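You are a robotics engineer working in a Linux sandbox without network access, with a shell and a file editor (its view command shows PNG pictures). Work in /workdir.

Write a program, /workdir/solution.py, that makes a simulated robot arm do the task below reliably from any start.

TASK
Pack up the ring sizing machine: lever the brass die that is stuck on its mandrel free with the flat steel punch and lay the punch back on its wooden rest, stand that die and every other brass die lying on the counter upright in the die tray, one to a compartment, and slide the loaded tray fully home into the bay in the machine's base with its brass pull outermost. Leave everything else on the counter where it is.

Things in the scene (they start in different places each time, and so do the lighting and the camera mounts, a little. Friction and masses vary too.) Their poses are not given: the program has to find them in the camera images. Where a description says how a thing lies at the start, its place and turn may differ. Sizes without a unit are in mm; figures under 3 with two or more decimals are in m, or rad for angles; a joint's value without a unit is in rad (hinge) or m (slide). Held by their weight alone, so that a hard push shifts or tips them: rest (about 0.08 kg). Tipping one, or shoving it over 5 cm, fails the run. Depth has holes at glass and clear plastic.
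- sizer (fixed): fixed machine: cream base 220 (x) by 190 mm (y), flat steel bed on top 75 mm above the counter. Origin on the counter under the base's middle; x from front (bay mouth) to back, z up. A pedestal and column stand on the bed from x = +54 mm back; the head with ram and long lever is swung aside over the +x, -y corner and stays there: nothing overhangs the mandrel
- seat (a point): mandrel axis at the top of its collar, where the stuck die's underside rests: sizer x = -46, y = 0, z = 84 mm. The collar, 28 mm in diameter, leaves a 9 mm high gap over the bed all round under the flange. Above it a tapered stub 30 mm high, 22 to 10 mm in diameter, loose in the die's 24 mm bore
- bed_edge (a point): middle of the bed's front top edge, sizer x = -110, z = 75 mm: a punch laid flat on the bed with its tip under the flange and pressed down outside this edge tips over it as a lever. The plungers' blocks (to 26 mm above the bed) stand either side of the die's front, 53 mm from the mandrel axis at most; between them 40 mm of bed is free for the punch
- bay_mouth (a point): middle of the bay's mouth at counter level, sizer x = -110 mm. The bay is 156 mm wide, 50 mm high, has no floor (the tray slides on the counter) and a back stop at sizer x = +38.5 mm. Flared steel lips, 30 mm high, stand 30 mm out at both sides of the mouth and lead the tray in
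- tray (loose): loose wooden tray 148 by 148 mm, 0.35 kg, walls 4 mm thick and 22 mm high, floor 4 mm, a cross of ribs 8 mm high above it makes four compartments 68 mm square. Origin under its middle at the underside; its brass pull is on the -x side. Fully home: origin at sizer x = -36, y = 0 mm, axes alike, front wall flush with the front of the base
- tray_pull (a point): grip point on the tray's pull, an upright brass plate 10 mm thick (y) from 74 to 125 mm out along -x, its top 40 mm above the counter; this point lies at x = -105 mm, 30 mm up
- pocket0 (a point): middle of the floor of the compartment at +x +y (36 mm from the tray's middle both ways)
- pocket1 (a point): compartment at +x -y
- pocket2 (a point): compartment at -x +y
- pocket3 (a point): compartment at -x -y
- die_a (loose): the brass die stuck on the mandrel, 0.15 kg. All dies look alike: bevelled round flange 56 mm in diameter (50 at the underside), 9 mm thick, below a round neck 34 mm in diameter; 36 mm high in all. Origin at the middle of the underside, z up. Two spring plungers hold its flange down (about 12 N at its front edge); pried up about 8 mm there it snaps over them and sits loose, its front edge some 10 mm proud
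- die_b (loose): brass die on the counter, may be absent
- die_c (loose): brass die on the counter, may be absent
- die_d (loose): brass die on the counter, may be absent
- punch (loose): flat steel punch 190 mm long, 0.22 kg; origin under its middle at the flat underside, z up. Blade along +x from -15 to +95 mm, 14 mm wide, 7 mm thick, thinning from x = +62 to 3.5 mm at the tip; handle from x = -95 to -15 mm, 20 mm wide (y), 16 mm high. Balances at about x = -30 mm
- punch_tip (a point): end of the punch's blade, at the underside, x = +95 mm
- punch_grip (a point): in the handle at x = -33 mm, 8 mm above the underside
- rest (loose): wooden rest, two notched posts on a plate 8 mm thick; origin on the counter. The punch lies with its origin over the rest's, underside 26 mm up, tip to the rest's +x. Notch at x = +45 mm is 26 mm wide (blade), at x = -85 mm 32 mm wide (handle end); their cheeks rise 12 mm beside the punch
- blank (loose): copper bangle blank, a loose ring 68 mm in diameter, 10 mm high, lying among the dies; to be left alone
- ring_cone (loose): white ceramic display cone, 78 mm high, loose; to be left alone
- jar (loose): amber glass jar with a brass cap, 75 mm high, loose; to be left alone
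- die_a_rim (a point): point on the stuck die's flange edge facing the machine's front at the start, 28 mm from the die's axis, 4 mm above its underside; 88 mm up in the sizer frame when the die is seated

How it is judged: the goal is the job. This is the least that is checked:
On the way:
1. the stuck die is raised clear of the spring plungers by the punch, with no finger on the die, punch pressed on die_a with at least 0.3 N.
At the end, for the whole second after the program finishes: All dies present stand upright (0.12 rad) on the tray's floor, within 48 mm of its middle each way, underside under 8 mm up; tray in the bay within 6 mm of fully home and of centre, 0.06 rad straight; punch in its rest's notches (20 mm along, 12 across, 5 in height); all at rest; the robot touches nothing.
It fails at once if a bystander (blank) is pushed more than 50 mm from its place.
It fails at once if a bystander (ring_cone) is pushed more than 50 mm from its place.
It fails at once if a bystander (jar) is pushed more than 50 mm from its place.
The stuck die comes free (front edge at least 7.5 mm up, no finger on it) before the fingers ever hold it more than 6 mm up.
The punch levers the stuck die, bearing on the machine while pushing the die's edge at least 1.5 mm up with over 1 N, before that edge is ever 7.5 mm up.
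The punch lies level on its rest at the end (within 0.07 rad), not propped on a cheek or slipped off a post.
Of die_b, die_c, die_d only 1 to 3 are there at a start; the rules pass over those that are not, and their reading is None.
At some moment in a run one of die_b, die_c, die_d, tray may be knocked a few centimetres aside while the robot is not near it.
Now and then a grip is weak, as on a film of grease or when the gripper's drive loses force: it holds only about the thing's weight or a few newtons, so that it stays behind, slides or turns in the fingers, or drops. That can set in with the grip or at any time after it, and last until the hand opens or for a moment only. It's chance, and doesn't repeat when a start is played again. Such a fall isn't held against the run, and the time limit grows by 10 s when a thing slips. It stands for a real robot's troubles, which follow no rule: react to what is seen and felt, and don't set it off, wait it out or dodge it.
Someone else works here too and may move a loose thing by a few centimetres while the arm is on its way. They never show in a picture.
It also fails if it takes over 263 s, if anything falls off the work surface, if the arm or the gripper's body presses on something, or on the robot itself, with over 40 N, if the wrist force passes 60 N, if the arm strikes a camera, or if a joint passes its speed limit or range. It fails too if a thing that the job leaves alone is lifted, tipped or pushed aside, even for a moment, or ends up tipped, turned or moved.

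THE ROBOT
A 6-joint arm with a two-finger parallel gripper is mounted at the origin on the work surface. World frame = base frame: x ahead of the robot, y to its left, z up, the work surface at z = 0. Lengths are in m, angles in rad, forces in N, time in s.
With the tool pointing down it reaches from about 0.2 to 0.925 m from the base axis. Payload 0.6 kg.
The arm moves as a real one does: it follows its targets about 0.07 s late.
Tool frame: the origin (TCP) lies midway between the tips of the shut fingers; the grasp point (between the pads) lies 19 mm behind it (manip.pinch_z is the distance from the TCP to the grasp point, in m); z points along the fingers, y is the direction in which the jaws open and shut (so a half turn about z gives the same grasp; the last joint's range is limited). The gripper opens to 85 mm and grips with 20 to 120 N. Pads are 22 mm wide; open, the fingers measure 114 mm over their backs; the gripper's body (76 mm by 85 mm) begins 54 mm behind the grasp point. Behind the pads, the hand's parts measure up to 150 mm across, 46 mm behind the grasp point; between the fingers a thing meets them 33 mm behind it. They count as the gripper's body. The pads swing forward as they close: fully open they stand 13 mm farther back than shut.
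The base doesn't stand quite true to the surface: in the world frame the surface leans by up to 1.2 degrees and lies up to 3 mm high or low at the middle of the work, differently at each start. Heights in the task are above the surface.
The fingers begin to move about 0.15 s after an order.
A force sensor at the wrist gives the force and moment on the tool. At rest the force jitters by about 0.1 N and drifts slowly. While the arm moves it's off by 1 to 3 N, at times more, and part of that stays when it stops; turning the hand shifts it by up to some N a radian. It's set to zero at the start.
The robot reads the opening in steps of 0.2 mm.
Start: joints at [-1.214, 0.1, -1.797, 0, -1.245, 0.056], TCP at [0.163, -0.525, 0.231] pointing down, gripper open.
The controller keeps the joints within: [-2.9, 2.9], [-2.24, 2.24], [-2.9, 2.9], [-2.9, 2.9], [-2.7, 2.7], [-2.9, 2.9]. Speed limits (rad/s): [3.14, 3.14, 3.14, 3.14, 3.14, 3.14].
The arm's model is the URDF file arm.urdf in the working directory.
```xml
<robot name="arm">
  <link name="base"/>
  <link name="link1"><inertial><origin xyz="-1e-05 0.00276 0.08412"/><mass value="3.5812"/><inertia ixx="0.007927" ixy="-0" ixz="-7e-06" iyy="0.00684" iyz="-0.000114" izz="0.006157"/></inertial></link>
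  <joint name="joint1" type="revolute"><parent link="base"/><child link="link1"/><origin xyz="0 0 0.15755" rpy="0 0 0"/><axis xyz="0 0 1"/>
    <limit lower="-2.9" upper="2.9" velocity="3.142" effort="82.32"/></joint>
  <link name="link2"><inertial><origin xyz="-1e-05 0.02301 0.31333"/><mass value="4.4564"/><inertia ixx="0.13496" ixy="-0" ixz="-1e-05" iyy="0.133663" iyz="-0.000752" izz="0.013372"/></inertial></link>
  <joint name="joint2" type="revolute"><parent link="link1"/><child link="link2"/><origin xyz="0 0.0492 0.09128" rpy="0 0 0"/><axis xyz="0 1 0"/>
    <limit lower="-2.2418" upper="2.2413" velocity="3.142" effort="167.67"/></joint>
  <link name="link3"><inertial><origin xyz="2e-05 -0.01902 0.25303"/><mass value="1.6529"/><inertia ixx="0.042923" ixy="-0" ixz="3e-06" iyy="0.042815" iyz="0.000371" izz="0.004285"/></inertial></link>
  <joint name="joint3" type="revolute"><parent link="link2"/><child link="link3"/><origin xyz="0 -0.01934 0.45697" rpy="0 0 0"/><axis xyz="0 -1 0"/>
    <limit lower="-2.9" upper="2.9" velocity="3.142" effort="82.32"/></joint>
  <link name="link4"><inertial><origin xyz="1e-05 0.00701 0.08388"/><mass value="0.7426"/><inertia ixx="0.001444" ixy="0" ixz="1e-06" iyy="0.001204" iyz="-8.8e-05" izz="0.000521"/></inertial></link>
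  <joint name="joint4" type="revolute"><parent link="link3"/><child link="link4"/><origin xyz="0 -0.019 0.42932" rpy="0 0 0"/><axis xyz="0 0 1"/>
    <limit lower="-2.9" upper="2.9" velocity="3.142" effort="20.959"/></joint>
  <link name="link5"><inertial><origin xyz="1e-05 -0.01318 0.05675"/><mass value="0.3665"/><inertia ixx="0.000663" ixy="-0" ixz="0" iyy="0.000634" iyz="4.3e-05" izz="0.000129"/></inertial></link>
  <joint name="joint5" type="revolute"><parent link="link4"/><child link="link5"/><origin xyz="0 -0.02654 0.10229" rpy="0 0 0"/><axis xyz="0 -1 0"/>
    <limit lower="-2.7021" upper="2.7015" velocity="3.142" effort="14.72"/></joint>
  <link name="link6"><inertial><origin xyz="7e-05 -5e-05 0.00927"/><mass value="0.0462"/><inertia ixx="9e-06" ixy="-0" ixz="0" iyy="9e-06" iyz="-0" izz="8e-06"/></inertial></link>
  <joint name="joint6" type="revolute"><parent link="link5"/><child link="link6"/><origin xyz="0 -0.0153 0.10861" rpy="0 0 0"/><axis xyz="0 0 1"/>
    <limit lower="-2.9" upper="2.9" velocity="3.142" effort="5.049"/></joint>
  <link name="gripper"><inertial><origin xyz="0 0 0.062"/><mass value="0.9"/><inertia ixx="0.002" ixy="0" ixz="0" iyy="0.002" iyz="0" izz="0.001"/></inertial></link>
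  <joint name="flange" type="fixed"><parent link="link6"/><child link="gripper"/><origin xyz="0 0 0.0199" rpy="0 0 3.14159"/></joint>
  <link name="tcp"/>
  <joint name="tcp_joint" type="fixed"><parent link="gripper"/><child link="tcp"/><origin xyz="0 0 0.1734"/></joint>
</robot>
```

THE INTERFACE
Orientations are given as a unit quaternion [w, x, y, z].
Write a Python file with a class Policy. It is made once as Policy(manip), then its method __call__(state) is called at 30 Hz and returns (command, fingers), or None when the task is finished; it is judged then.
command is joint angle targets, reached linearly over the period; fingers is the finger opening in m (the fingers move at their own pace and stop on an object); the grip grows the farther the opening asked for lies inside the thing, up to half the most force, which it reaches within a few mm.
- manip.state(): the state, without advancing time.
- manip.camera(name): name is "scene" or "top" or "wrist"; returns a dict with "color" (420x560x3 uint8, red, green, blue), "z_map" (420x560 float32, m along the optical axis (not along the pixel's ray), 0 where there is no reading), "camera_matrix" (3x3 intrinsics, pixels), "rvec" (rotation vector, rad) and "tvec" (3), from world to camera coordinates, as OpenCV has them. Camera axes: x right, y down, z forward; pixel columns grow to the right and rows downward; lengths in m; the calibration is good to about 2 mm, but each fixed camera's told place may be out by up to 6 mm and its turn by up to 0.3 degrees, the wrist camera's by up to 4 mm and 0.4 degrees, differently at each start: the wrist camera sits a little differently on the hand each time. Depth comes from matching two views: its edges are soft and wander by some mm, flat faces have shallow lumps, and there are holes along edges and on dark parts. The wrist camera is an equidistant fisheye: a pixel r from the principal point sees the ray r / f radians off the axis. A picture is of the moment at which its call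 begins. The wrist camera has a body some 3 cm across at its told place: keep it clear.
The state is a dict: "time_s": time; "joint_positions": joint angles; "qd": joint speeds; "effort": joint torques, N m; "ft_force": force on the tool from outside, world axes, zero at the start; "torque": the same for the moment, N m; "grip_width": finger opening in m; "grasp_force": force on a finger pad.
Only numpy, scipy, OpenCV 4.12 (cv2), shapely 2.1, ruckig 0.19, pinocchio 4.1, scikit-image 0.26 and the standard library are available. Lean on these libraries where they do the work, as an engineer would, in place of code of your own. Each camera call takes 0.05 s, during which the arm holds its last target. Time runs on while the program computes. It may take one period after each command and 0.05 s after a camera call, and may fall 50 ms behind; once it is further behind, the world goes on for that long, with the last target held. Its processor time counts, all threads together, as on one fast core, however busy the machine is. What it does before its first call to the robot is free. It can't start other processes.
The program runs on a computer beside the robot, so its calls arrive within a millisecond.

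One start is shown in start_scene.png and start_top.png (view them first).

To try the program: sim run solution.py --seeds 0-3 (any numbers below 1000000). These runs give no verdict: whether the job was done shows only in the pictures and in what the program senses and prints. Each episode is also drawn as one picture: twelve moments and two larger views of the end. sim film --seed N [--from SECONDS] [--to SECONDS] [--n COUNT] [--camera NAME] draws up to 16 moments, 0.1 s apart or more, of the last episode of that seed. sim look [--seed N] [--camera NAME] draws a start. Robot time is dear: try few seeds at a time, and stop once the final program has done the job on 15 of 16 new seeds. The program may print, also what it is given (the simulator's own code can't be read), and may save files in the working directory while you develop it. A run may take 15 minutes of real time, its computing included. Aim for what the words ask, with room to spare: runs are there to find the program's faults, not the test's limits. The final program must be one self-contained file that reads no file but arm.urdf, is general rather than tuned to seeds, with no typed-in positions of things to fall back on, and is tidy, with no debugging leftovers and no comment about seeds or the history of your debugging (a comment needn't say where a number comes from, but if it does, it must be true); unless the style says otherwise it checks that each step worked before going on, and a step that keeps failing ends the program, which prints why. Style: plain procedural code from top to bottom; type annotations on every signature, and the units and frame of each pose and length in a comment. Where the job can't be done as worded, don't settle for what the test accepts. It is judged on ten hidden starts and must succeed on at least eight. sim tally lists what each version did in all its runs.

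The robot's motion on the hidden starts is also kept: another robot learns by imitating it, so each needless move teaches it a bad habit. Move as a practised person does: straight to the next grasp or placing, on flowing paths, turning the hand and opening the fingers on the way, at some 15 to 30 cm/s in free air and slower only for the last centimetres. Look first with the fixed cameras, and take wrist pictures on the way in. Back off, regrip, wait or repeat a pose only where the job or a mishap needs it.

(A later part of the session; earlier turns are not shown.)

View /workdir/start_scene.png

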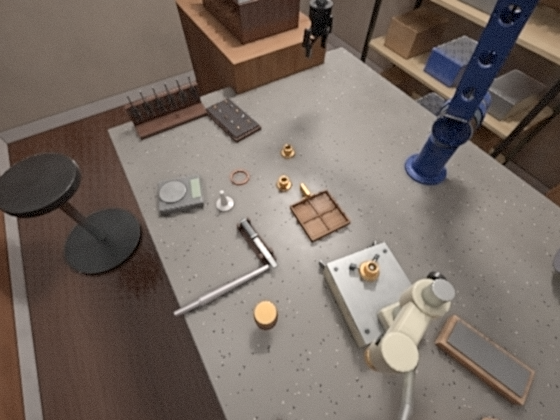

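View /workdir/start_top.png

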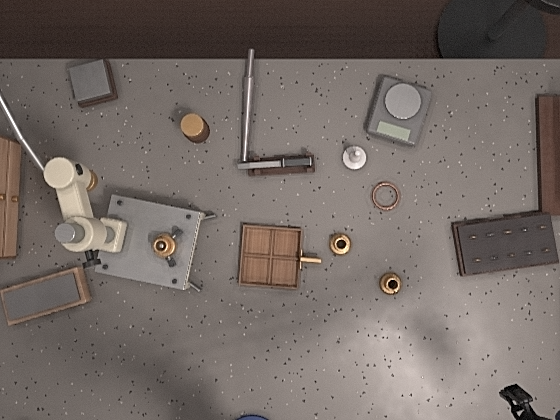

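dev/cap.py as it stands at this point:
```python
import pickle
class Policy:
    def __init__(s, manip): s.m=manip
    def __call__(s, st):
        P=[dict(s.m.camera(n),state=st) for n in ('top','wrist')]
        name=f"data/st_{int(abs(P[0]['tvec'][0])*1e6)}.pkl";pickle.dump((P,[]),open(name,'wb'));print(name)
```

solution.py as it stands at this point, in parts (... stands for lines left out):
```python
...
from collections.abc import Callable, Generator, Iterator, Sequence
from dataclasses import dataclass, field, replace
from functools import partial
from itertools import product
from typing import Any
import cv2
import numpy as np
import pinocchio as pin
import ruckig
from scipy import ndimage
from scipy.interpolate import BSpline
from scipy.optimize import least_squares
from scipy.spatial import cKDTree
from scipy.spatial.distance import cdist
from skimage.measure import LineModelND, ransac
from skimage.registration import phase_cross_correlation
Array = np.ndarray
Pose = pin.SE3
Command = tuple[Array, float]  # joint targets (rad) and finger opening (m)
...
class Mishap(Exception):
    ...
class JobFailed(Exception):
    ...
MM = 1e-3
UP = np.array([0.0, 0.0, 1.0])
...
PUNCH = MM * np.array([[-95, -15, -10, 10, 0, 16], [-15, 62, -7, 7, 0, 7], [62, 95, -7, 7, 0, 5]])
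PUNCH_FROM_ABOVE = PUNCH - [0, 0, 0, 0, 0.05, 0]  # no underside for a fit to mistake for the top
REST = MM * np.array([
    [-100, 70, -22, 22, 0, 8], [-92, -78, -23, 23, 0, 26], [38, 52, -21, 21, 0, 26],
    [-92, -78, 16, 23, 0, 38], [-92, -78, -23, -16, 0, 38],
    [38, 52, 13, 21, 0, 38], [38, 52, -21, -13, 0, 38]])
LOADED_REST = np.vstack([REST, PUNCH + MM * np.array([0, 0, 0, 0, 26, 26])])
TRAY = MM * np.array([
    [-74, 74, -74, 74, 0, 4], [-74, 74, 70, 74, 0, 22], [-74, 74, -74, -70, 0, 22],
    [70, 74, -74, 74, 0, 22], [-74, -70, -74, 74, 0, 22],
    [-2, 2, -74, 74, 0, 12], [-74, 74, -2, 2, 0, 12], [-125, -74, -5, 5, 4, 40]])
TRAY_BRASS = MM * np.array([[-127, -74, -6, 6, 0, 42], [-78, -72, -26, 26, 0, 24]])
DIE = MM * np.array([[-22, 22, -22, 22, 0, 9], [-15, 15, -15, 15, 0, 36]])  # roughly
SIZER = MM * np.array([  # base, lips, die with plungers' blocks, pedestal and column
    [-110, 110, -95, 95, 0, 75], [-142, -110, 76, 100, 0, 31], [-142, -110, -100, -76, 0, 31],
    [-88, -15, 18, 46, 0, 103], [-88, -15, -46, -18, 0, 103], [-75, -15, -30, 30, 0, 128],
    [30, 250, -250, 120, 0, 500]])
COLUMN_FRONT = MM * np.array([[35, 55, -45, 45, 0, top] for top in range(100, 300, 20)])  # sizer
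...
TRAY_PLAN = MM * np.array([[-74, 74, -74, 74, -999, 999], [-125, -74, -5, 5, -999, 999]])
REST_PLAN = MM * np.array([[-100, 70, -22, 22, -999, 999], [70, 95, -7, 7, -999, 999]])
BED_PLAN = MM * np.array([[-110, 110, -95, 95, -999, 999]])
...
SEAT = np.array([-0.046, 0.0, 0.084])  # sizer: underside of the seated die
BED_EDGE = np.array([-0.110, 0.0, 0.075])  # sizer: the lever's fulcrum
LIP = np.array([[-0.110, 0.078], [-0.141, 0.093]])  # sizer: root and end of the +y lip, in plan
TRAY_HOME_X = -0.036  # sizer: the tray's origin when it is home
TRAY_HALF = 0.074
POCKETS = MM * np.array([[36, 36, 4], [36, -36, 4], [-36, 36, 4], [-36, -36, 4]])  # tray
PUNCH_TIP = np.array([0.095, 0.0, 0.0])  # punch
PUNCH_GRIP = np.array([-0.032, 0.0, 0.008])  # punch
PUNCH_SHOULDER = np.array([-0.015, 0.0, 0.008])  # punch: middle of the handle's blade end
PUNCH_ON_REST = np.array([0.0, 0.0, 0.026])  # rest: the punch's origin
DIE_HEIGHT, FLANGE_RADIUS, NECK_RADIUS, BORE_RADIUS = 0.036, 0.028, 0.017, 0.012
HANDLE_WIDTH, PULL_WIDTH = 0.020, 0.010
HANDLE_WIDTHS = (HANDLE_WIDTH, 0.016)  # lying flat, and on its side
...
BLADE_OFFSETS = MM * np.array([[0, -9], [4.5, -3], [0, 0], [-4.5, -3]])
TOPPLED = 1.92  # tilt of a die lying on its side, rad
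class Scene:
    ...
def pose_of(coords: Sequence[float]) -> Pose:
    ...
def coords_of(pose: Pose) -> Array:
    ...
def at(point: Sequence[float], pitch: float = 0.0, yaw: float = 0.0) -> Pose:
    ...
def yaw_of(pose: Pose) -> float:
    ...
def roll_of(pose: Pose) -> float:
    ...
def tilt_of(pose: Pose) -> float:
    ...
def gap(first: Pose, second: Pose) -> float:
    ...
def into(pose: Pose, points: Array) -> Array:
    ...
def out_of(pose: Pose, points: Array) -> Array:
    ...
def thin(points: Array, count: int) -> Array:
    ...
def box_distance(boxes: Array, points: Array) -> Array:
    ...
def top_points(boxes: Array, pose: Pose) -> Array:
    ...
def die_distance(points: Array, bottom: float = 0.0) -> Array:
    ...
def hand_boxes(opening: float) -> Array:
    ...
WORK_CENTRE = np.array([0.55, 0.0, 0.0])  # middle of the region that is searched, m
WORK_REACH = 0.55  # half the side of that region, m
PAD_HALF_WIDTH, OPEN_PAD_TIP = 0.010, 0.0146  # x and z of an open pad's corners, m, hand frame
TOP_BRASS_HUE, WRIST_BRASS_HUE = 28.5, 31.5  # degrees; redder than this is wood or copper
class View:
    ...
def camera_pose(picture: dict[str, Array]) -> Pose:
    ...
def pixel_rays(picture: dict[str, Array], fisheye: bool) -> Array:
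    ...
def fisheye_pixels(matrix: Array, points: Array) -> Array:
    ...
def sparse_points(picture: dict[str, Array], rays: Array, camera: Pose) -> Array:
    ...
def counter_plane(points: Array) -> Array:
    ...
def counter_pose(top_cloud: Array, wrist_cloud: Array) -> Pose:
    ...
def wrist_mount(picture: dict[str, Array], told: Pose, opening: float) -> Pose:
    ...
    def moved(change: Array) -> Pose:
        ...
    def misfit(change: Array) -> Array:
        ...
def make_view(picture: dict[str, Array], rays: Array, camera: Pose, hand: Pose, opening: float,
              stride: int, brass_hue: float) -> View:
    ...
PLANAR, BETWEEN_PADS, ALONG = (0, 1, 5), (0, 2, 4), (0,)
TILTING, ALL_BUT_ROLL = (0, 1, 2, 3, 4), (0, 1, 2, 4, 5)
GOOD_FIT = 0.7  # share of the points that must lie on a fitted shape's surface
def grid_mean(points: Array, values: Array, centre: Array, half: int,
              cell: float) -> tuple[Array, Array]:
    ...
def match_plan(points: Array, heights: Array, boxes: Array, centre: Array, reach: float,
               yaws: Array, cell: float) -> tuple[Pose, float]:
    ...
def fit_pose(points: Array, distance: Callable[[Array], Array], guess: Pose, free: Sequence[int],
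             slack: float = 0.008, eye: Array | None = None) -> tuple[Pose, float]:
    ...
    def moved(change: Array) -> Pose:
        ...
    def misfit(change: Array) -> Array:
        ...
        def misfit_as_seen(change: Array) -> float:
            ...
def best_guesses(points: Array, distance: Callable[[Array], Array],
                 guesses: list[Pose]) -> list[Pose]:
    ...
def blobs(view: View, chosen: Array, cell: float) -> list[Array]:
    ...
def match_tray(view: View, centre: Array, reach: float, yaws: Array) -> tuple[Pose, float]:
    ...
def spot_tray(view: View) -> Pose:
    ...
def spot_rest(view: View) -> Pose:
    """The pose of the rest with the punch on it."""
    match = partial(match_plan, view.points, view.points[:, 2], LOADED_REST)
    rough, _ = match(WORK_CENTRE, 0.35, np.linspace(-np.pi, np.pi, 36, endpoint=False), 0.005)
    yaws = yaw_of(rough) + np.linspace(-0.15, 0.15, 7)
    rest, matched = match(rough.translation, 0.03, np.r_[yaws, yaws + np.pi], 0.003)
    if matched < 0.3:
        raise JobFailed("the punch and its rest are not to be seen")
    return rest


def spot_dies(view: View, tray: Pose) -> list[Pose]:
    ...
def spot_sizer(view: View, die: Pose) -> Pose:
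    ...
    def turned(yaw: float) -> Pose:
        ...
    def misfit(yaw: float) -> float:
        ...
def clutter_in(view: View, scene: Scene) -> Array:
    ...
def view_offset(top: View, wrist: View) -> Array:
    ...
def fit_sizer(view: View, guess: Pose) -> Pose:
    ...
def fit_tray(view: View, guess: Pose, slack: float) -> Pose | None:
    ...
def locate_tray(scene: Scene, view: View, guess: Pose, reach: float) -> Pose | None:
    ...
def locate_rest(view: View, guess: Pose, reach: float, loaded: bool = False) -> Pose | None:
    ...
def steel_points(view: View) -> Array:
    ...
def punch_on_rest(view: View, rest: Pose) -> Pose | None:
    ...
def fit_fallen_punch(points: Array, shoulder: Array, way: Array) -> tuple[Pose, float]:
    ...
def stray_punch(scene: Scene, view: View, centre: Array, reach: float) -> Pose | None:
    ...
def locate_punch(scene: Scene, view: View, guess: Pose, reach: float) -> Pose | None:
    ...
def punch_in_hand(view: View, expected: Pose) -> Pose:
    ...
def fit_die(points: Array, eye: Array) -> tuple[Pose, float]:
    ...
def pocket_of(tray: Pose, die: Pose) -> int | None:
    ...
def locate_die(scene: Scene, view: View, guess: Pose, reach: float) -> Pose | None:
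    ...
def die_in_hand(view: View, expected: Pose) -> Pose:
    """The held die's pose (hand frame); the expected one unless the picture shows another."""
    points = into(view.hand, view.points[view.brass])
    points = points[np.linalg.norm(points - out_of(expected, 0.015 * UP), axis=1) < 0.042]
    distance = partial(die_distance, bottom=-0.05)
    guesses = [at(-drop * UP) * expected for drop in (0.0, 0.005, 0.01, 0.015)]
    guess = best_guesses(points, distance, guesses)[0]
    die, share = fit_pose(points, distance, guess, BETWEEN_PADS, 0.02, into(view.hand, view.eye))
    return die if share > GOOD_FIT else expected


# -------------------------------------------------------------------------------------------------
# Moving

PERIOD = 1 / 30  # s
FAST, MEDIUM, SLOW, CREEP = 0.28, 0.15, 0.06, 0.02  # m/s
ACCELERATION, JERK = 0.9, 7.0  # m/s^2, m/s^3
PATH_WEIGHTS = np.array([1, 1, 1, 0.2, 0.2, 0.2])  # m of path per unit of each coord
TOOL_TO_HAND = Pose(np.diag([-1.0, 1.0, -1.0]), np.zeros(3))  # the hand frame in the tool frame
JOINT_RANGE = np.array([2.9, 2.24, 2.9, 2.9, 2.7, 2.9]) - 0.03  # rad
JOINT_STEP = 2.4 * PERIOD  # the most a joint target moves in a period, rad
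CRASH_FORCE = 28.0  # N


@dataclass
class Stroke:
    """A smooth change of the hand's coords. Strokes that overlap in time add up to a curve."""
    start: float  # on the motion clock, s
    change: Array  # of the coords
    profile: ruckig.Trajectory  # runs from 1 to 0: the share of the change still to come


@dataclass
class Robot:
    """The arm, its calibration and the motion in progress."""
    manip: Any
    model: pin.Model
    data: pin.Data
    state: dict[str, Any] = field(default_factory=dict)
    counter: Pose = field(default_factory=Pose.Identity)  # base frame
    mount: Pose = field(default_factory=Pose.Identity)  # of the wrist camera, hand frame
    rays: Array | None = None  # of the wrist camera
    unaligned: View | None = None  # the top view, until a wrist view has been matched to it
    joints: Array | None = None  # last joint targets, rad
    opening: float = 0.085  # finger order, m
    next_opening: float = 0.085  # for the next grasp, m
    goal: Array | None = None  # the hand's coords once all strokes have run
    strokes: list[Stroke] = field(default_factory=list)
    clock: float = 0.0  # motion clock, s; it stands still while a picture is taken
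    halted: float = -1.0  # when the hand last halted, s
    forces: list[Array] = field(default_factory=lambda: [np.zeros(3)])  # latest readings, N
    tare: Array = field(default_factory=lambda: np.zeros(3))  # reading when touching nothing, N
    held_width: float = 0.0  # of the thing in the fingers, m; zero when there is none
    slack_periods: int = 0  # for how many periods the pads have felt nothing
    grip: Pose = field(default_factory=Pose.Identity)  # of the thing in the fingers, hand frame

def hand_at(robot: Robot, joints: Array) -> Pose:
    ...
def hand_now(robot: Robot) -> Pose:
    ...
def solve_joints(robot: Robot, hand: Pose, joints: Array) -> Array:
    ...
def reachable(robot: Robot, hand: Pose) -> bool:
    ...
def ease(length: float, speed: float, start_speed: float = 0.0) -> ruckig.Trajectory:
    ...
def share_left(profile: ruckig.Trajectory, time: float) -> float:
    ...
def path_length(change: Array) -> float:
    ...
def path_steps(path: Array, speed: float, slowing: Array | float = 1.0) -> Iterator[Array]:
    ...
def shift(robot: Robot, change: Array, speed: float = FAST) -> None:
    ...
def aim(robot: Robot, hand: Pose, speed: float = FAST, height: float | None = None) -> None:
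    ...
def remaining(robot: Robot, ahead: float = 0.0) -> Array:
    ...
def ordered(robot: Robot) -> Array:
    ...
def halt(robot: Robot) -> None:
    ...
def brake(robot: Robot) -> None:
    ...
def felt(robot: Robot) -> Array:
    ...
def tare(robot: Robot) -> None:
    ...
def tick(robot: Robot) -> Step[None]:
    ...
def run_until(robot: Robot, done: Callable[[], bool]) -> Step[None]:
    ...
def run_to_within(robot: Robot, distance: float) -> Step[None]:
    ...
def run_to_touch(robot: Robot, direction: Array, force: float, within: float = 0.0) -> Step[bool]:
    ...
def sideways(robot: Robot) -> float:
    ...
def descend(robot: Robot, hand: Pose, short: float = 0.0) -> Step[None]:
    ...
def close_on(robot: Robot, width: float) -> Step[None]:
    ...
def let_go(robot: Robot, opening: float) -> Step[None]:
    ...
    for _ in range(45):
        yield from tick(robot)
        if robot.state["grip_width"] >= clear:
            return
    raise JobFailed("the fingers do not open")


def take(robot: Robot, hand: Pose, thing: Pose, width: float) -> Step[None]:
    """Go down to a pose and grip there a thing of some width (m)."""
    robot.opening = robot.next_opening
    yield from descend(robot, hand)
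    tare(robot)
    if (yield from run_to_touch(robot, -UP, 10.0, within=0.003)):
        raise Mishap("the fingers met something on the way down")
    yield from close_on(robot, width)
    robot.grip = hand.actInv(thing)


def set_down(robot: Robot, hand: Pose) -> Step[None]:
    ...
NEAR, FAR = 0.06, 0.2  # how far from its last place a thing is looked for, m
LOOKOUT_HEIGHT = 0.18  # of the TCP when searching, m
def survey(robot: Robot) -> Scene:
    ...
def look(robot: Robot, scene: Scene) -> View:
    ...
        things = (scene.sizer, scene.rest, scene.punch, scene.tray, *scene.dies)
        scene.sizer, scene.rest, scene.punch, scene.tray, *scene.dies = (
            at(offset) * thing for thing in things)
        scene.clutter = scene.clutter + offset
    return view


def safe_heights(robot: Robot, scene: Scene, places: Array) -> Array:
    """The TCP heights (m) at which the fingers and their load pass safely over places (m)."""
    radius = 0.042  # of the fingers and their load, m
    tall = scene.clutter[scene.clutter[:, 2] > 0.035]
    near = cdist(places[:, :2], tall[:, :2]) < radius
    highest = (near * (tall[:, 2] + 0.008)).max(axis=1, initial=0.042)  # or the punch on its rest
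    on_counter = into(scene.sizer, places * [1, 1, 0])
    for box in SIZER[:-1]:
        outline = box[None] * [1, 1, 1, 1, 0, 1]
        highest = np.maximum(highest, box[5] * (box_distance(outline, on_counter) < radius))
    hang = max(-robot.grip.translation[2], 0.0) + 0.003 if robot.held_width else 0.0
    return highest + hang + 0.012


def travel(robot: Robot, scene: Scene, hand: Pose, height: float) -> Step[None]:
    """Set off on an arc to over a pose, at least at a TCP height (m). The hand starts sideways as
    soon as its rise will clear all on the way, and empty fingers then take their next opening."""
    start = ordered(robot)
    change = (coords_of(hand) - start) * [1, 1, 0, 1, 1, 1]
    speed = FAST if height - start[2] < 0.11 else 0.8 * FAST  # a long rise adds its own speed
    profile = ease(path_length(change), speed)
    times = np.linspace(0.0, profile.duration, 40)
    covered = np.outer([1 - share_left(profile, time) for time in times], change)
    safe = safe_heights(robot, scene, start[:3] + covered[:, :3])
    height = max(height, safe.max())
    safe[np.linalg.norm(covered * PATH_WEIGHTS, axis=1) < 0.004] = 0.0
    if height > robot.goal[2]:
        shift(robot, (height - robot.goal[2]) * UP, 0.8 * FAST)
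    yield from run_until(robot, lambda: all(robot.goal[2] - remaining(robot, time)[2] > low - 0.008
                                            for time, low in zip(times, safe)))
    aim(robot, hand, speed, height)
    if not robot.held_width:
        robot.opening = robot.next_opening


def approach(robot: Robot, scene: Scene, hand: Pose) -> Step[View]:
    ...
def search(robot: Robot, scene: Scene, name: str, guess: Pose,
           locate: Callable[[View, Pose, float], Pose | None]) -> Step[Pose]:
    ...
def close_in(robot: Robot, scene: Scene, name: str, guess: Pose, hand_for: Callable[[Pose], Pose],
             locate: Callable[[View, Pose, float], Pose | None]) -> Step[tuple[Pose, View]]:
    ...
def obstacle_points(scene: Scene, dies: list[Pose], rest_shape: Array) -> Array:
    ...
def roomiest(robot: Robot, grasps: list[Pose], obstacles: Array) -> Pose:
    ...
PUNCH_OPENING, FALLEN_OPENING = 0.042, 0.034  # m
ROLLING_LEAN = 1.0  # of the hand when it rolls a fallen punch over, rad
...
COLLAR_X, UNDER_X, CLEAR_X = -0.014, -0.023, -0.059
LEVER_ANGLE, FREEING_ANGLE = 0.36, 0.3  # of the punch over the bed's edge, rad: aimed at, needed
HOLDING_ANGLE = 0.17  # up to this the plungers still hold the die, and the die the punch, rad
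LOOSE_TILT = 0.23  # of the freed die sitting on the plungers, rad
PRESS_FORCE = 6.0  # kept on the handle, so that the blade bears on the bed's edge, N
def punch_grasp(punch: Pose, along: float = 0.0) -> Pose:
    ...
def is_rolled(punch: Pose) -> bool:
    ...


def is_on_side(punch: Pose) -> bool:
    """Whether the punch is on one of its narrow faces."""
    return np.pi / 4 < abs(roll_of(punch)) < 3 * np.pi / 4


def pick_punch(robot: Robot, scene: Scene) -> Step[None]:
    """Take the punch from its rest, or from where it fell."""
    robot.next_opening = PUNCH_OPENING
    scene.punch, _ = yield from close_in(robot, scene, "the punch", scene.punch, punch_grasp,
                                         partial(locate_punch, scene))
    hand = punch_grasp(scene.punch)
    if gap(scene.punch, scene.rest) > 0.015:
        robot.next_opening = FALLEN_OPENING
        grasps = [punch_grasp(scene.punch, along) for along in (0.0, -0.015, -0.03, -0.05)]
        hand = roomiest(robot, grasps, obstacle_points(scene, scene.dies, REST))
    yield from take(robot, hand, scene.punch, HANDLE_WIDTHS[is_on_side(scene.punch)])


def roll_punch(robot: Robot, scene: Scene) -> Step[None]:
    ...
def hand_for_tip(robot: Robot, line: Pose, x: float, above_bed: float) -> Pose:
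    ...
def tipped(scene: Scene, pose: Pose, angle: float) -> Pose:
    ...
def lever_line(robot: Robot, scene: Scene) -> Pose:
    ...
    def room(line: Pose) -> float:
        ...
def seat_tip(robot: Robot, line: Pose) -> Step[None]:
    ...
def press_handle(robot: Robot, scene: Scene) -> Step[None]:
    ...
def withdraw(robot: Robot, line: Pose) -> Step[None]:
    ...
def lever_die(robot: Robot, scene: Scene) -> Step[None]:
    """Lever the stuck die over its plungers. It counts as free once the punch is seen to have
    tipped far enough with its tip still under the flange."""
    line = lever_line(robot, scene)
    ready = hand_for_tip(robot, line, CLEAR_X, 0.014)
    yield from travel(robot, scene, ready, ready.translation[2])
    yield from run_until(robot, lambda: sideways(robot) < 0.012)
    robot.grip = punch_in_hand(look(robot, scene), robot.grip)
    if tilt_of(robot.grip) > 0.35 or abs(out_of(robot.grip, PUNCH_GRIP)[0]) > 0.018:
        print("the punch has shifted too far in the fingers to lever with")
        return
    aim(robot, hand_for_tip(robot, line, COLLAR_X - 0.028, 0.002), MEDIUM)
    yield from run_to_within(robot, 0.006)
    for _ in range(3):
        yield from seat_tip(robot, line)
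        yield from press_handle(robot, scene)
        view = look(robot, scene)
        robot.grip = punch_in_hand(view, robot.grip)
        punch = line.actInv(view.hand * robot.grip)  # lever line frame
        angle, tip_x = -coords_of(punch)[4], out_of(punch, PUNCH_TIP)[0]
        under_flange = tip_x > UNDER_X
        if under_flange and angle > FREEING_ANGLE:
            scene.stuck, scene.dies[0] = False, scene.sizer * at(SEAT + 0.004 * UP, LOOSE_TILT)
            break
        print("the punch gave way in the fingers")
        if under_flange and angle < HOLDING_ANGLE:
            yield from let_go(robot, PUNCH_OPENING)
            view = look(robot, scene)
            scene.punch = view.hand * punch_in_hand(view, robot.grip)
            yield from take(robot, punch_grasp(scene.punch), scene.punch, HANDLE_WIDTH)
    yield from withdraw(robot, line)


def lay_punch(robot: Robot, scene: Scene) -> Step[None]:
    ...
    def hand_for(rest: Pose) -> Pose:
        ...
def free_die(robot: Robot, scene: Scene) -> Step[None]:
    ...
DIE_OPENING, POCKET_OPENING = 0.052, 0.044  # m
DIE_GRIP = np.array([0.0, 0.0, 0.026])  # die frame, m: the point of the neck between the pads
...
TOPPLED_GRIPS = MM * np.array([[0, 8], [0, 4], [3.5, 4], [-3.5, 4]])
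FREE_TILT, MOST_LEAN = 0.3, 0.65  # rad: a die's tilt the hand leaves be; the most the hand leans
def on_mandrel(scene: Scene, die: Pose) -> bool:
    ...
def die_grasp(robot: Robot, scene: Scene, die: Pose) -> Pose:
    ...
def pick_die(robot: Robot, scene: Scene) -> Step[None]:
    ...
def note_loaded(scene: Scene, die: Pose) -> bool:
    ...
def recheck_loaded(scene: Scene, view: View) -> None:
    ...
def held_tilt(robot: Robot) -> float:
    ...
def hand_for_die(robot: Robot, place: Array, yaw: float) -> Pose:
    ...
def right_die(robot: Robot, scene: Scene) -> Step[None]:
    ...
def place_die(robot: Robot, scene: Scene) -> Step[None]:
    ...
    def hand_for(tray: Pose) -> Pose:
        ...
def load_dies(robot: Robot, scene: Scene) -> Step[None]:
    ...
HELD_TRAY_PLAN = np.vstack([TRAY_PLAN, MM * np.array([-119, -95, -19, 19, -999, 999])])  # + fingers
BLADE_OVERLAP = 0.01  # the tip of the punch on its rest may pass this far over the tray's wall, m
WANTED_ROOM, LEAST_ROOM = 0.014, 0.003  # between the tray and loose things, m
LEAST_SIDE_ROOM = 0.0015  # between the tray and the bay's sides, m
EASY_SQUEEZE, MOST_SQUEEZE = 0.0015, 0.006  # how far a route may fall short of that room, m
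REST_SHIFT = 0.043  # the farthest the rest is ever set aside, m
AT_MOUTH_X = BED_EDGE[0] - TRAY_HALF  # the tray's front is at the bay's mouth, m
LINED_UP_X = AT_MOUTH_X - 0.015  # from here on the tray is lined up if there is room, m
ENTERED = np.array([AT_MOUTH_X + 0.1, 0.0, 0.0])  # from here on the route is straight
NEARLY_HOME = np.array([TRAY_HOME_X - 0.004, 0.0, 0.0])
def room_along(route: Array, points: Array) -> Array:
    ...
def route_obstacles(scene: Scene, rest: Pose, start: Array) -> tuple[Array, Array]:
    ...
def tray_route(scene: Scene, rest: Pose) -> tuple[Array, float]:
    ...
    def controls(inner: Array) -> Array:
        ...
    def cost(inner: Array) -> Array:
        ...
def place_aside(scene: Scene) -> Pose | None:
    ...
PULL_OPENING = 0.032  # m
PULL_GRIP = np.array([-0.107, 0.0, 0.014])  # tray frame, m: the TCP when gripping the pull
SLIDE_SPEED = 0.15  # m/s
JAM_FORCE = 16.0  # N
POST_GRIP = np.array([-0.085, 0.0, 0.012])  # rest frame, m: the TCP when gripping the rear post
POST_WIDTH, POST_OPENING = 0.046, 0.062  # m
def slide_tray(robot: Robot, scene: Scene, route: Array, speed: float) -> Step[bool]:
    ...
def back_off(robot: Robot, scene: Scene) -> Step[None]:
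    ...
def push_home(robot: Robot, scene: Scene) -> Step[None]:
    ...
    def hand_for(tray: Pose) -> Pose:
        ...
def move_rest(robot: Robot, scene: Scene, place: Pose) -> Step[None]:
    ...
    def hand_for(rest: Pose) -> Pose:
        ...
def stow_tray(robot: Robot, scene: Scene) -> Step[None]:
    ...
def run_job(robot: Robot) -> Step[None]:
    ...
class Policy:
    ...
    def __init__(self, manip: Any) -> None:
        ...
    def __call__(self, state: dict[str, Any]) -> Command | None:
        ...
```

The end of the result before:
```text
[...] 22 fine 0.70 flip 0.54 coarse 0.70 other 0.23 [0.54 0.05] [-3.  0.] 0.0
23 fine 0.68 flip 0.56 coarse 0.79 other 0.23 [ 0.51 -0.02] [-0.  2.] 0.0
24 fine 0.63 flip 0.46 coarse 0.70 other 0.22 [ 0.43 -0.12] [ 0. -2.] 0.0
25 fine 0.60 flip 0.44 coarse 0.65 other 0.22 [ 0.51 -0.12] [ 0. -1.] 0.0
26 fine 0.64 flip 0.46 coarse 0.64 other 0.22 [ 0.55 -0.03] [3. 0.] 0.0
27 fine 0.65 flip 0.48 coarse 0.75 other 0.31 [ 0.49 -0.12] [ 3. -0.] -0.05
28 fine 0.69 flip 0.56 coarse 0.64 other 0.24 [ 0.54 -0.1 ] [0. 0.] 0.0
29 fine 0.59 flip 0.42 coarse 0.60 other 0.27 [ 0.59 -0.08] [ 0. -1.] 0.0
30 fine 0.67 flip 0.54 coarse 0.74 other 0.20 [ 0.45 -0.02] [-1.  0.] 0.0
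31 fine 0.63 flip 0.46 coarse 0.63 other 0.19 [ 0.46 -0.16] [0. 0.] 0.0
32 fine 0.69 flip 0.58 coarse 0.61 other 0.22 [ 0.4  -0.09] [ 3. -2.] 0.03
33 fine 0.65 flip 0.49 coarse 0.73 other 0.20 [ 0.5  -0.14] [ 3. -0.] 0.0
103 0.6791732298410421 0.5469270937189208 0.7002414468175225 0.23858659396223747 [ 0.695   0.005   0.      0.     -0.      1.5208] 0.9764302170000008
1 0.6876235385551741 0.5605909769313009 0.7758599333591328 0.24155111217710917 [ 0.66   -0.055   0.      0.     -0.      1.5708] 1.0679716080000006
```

```bash
cd /workdir && python - <<'E'
exec(open('dev/ed.py').read())
sub('c','''    if matched < 0.3:
        raise JobFailed("the punch and''','''    if matched < 0.4:
        raise JobFailed("the punch and''')
sub('d','''def safe_heights(robot: Robot, scene: Scene, places: Array) -> Array:
    """The TCP heights (m) at which the fingers and their load pass safely over places (m)."""
    radius = 0.042  # of the fingers and their load, m
''','''def safe_heights(robot: Robot, scene: Scene, places: Array, radius: float = 0.042) -> Array:
    """The TCP heights (m) at which the fingers and their load pass safely over everything within
    a radius (m) of places (m)."""
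''')
sub('d','''    safe = safe_heights(robot, scene, start[:3] + covered[:, :3])
''','''    places, yaws = start[:3] + covered[:, :3], start[5] + covered[:, 5]
    safe = safe_heights(robot, scene, places)
    for length in np.arange(robot.overhang if robot.held_width else 0.0, 0.04, -0.025):
        blade = places + length * np.c_[np.cos(yaws), np.sin(yaws), np.zeros(len(yaws))]
        safe = np.maximum(safe, safe_heights(robot, scene, blade, 0.013))
''')
sub('d','''    slack_periods: int''','''    overhang: float = 0.0  # how far that thing sticks out along the hand's x, m
    slack_periods: int''')
sub('d','''    slack_periods: int = 0  # for how many periods the pads have felt nothing
    grip: Pose = field(default_factory=Pose.Identity)  # of the thing in the fingers, hand frame
''','''    grip: Pose = field(default_factory=Pose.Identity)  # of that thing, hand frame
    slack_periods: int = 0  # for how many periods the pads have felt nothing
''')
sub('d','''def take(robot: Robot, hand: Pose, thing: Pose, width: float) -> Step[None]:
    """Go down to a pose and grip there a thing of some width (m)."""''','''def take(robot: Robot, hand: Pose, thing: Pose, width: float, length: float = 0.0) -> Step[None]:
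    """Go down to a pose and grip there a thing of some width (m), and length (m) along its x."""''')
sub('d','''    robot.grip = hand.actInv(thing)
''','''    robot.grip = hand.actInv(thing)
    robot.overhang = robot.grip.translation[0] + length
''')
sub('e','HANDLE_WIDTHS[is_on_side(scene.punch)])','HANDLE_WIDTHS[is_on_side(scene.punch)], PUNCH_TIP[0])')
sub('e','scene.punch, HANDLE_WIDTH)','scene.punch, HANDLE_WIDTH, PUNCH_TIP[0])')
sub('d','''    robot.overhang = robot.grip.translation[0] + length
''','''    robot.overhang = overhang
''')
sub('d','''width: float, length: float = 0.0) -> Step[None]:
    """Go down to a pose and grip there a thing of some width (m), and length (m) along its x."""''','''width: float, overhang: float = 0.0) -> Step[None]:
    """Go down to a pose and grip there a thing of some width and overhang (m)."""''')
sub('d','''    robot.grip = hand.actInv(thing)
    robot.overhang = overhang
''','''    robot.grip, robot.overhang = hand.actInv(thing), overhang
''')
sub('e','''    yield from take(robot, hand, scene.punch, HANDLE_WIDTHS[is_on_side(scene.punch)], PUNCH_TIP[0])''','''    yield from take_punch(robot, hand, scene.punch)''')
sub('e','''take(robot, punch_grasp(scene.punch), scene.punch, HANDLE_WIDTH, PUNCH_TIP[0])''','''take_punch(robot, punch_grasp(scene.punch), scene.punch)''')
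sub('e','''def pick_punch(''','''def take_punch(robot: Robot, hand: Pose, punch: Pose) -> Step[None]:
    """Go down to a pose of the hand and grip the punch's handle there."""
    overhang = out_of(hand.actInv(punch), PUNCH_TIP)[0]
    yield from take(robot, hand, punch, HANDLE_WIDTHS[is_on_side(punch)], overhang)


def pick_punch(''')
E
sim run dev/cap.py --seeds 200-229 > dev/l2.txt; grep -E "^seed [0-9]+: |data/st" dev/l2.txt | paste - - | awk '{gsub(":","",$2);print $2,$NF}' > dev/starts2.txt; sed 's/starts.txt/starts2.txt/; s/scenes.pkl/scenes2.pkl/' dev/t7.py > dev/t7b.py; python dev/t7b.py | cut -c1-170
```

View /workdir/dev/a.png

```text
200 mount [ 0.9  0.9 -1.4  8.9] tray 0.77 rest 0.69 dies 3 sizer [452. 207.  79.] rest [-269. -250.    8.] tray [-250. -114.   -7.]
201 mount [ 0.4 -0.1 -1.6 -6.4] tray 0.78 rest 0.6 dies 2 sizer [673. 230.  88.] rest [-326.  -30.   -1.] tray [-364.  177.  -10.]
202 mount [ 1.6 -2.7 -2.2  0.5] tray 0.85 rest 0.75 dies 2 sizer [605. 227.  87.] rest [-293.  -20.    3.] tray [-305.  129.   -3.]
203 mount [-0.7 -0.1 -4.1  2.2] tray 0.81 rest 0.71 dies 1 sizer [446. 206.  81.] rest [-283. -295.   15.] tray [-253. -105.   -3.]
204 mount [ 1.  -0.4 -1.5  6. ] tray 0.87 rest 0.71 dies 3 sizer [522. 235.  79.] rest [-203. -194.    5.] tray [-360.  -39.  -19.]
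205 mount [ 1.8  2.4  1.6 -2.5] tray 0.78 rest 0.65 dies 1 sizer [635. 175.  81.] rest [-277.  -59.   15.] tray [-273.   83.   21.]
206 mount [ 0.2  1.7 -1.2  7.5] tray 0.87 rest 0.63 dies 3 sizer [535. 151.  81.] rest [-269. -136.    9.] tray [-275.   -4.   15.]
207 mount [ 2.2  2.9  0.4 -0.7] tray 0.84 rest 0.68 dies 3 sizer [644. 284.  87.] rest [-343.  -79.    3.] tray [-345.   95.  -15.]
208 mount [-2.1  0.5  1.6 -2.4] tray 0.8 rest 0.66 dies 1 sizer [566. 341.  85.] rest [-515. -158.    8.] tray [-414.    6.   17.]
209 mount [ 0.7 -1.   1.1  2.8] tray 0.84 rest 0.57 dies 1 sizer [617. 168.  77.] rest [-267. -142.   13.] tray [-281.   41.   19.]
210 mount [-2.2 -2.6 -1.3  8.8] tray 0.84 rest 0.67 dies 3 sizer [612. 264.  85.] rest [-341. -107.    2.] tray [-349.  116.  -13.]
211 mount [ 0.4  1.3  0.1 -2.5] tray 0.81 rest 0.69 dies 3 sizer [609. 223.  87.] rest [-348. -103.   -3.] tray [-271.   57.   -9.]
212 mount [ 2.1 -4.2 -0.3  4.6] tray 0.85 rest 0.65 dies 1 sizer [598. 348.  89.] rest [-394. -103.    3.] tray [-390.   77.   19.]
213 mount [-0.7 -1.4 -0.2 -0.6] tray 0.83 rest 0.59 dies 3 sizer [635. 291.  86.] rest [-240.    4.    1.] tray [-403.  129.    4.]
214 mount [-1.   1.2 -0.9 -2.4] tray 0.87 rest 0.63 dies 2 sizer [608. 248.  91.] rest [-374.  -10.   -8.] tray [-402.  151.   -1.]
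215 mount [-0.1  0.9 -1.2  5.8] tray 0.85 rest 0.7 dies 2 sizer [577. 279.  89.] rest [-403. -122.    3.] tray [-279.   20.  -11.]
216 mount [-2.   2.3 -1.8  4.4] tray 0.81 rest 0.7 dies 3 sizer [539. 251.  89.] rest [-260. -156.    1.] tray [-385.   55.    7.]
217 mount [-1.6 -0.7 -1.6  2.3] tray 0.82 rest 0.66 dies 3 sizer [534. 178.  87.] rest [-195. -178.    9.] tray [-257.  -53.   15.]
218 mount [-2.   0.4 -1.2 -0.3] tray 0.74 rest 0.69 dies 1 sizer [600. 180.  87.] rest [-283. -112.    3.] tray [-250.   69.    9.]
219 mount [-0.9 -0.1  0.9 -0.7] tray 0.82 rest 0.62 dies 1 sizer [519. 290.  80.] rest [-292. -225.    6.] tray [-370.  -38.   28.]
220 mount [ 2.7  0.8 -1.4 -1.9] tray 0.82 rest 0.61 dies 3 sizer [557. 299.  91.] rest [-262. -133.   -1.] tray [-432.   18.  -13.]
221 mount [0.6 1.5 0.4 3.9] tray 0.83 rest 0.67 dies 1 sizer [637. 261.  87.] rest [-342.  -75.    3.] tray [-292.  112.   39.]
222 mount [-2.6 -2.8  0.5 -1.3] tray 0.86 rest 0.5 dies 3 sizer [566. 288.  92.] rest [-463. -103.   -2.] tray [-271.   -4.  -14.]
223 mount [-0.5 -2.  -2.3  6.8] tray 0.84 rest 0.61 dies 1 sizer [593. 342.  93.] rest [-355.  -73.   -3.] tray [-315.   95.    3.]
224 mount [-2.6 -2.5 -1.9  5.7] tray 0.86 rest 0.52 dies 1 sizer [519. 192.  79.] rest [-109. -155.    8.] tray [-335. -150.   11.]
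225 mount [-2.4 -2.3  0.6  8.9] tray 0.85 rest 0.7 dies 2 sizer [577. 330.  79.] rest [-310. -180.    8.] tray [-339.   26.   -1.]
226 mount [-0.1 -1.6 -2.6 -4.9] tray 0.8 rest 0.64 dies 1 sizer [451. 233.  91.] rest [-265. -248.   -1.] tray [-261. -101.    5.]
227 mount [-1.6 -1.3 -1.   6.5] tray 0.85 rest 0.59 dies 2 sizer [578. 236.  82.] rest [-368. -163.    5.] tray [-218.   31.   44.]
228 mount [2.2 1.5 1.8 6.7] tray 0.8 rest 0.69 dies 1 sizer [615. 282.  80.] rest [-409. -153.    7.] tray [-248.   51.   10.]
229 mount [-3.  -2.3 -1.6 -1.8] tray 0.82 rest 0.65 dies 2 sizer [458. 184.  77.] rest [-151. -275.   10.] tray [-294.  -65.   -5.]
```

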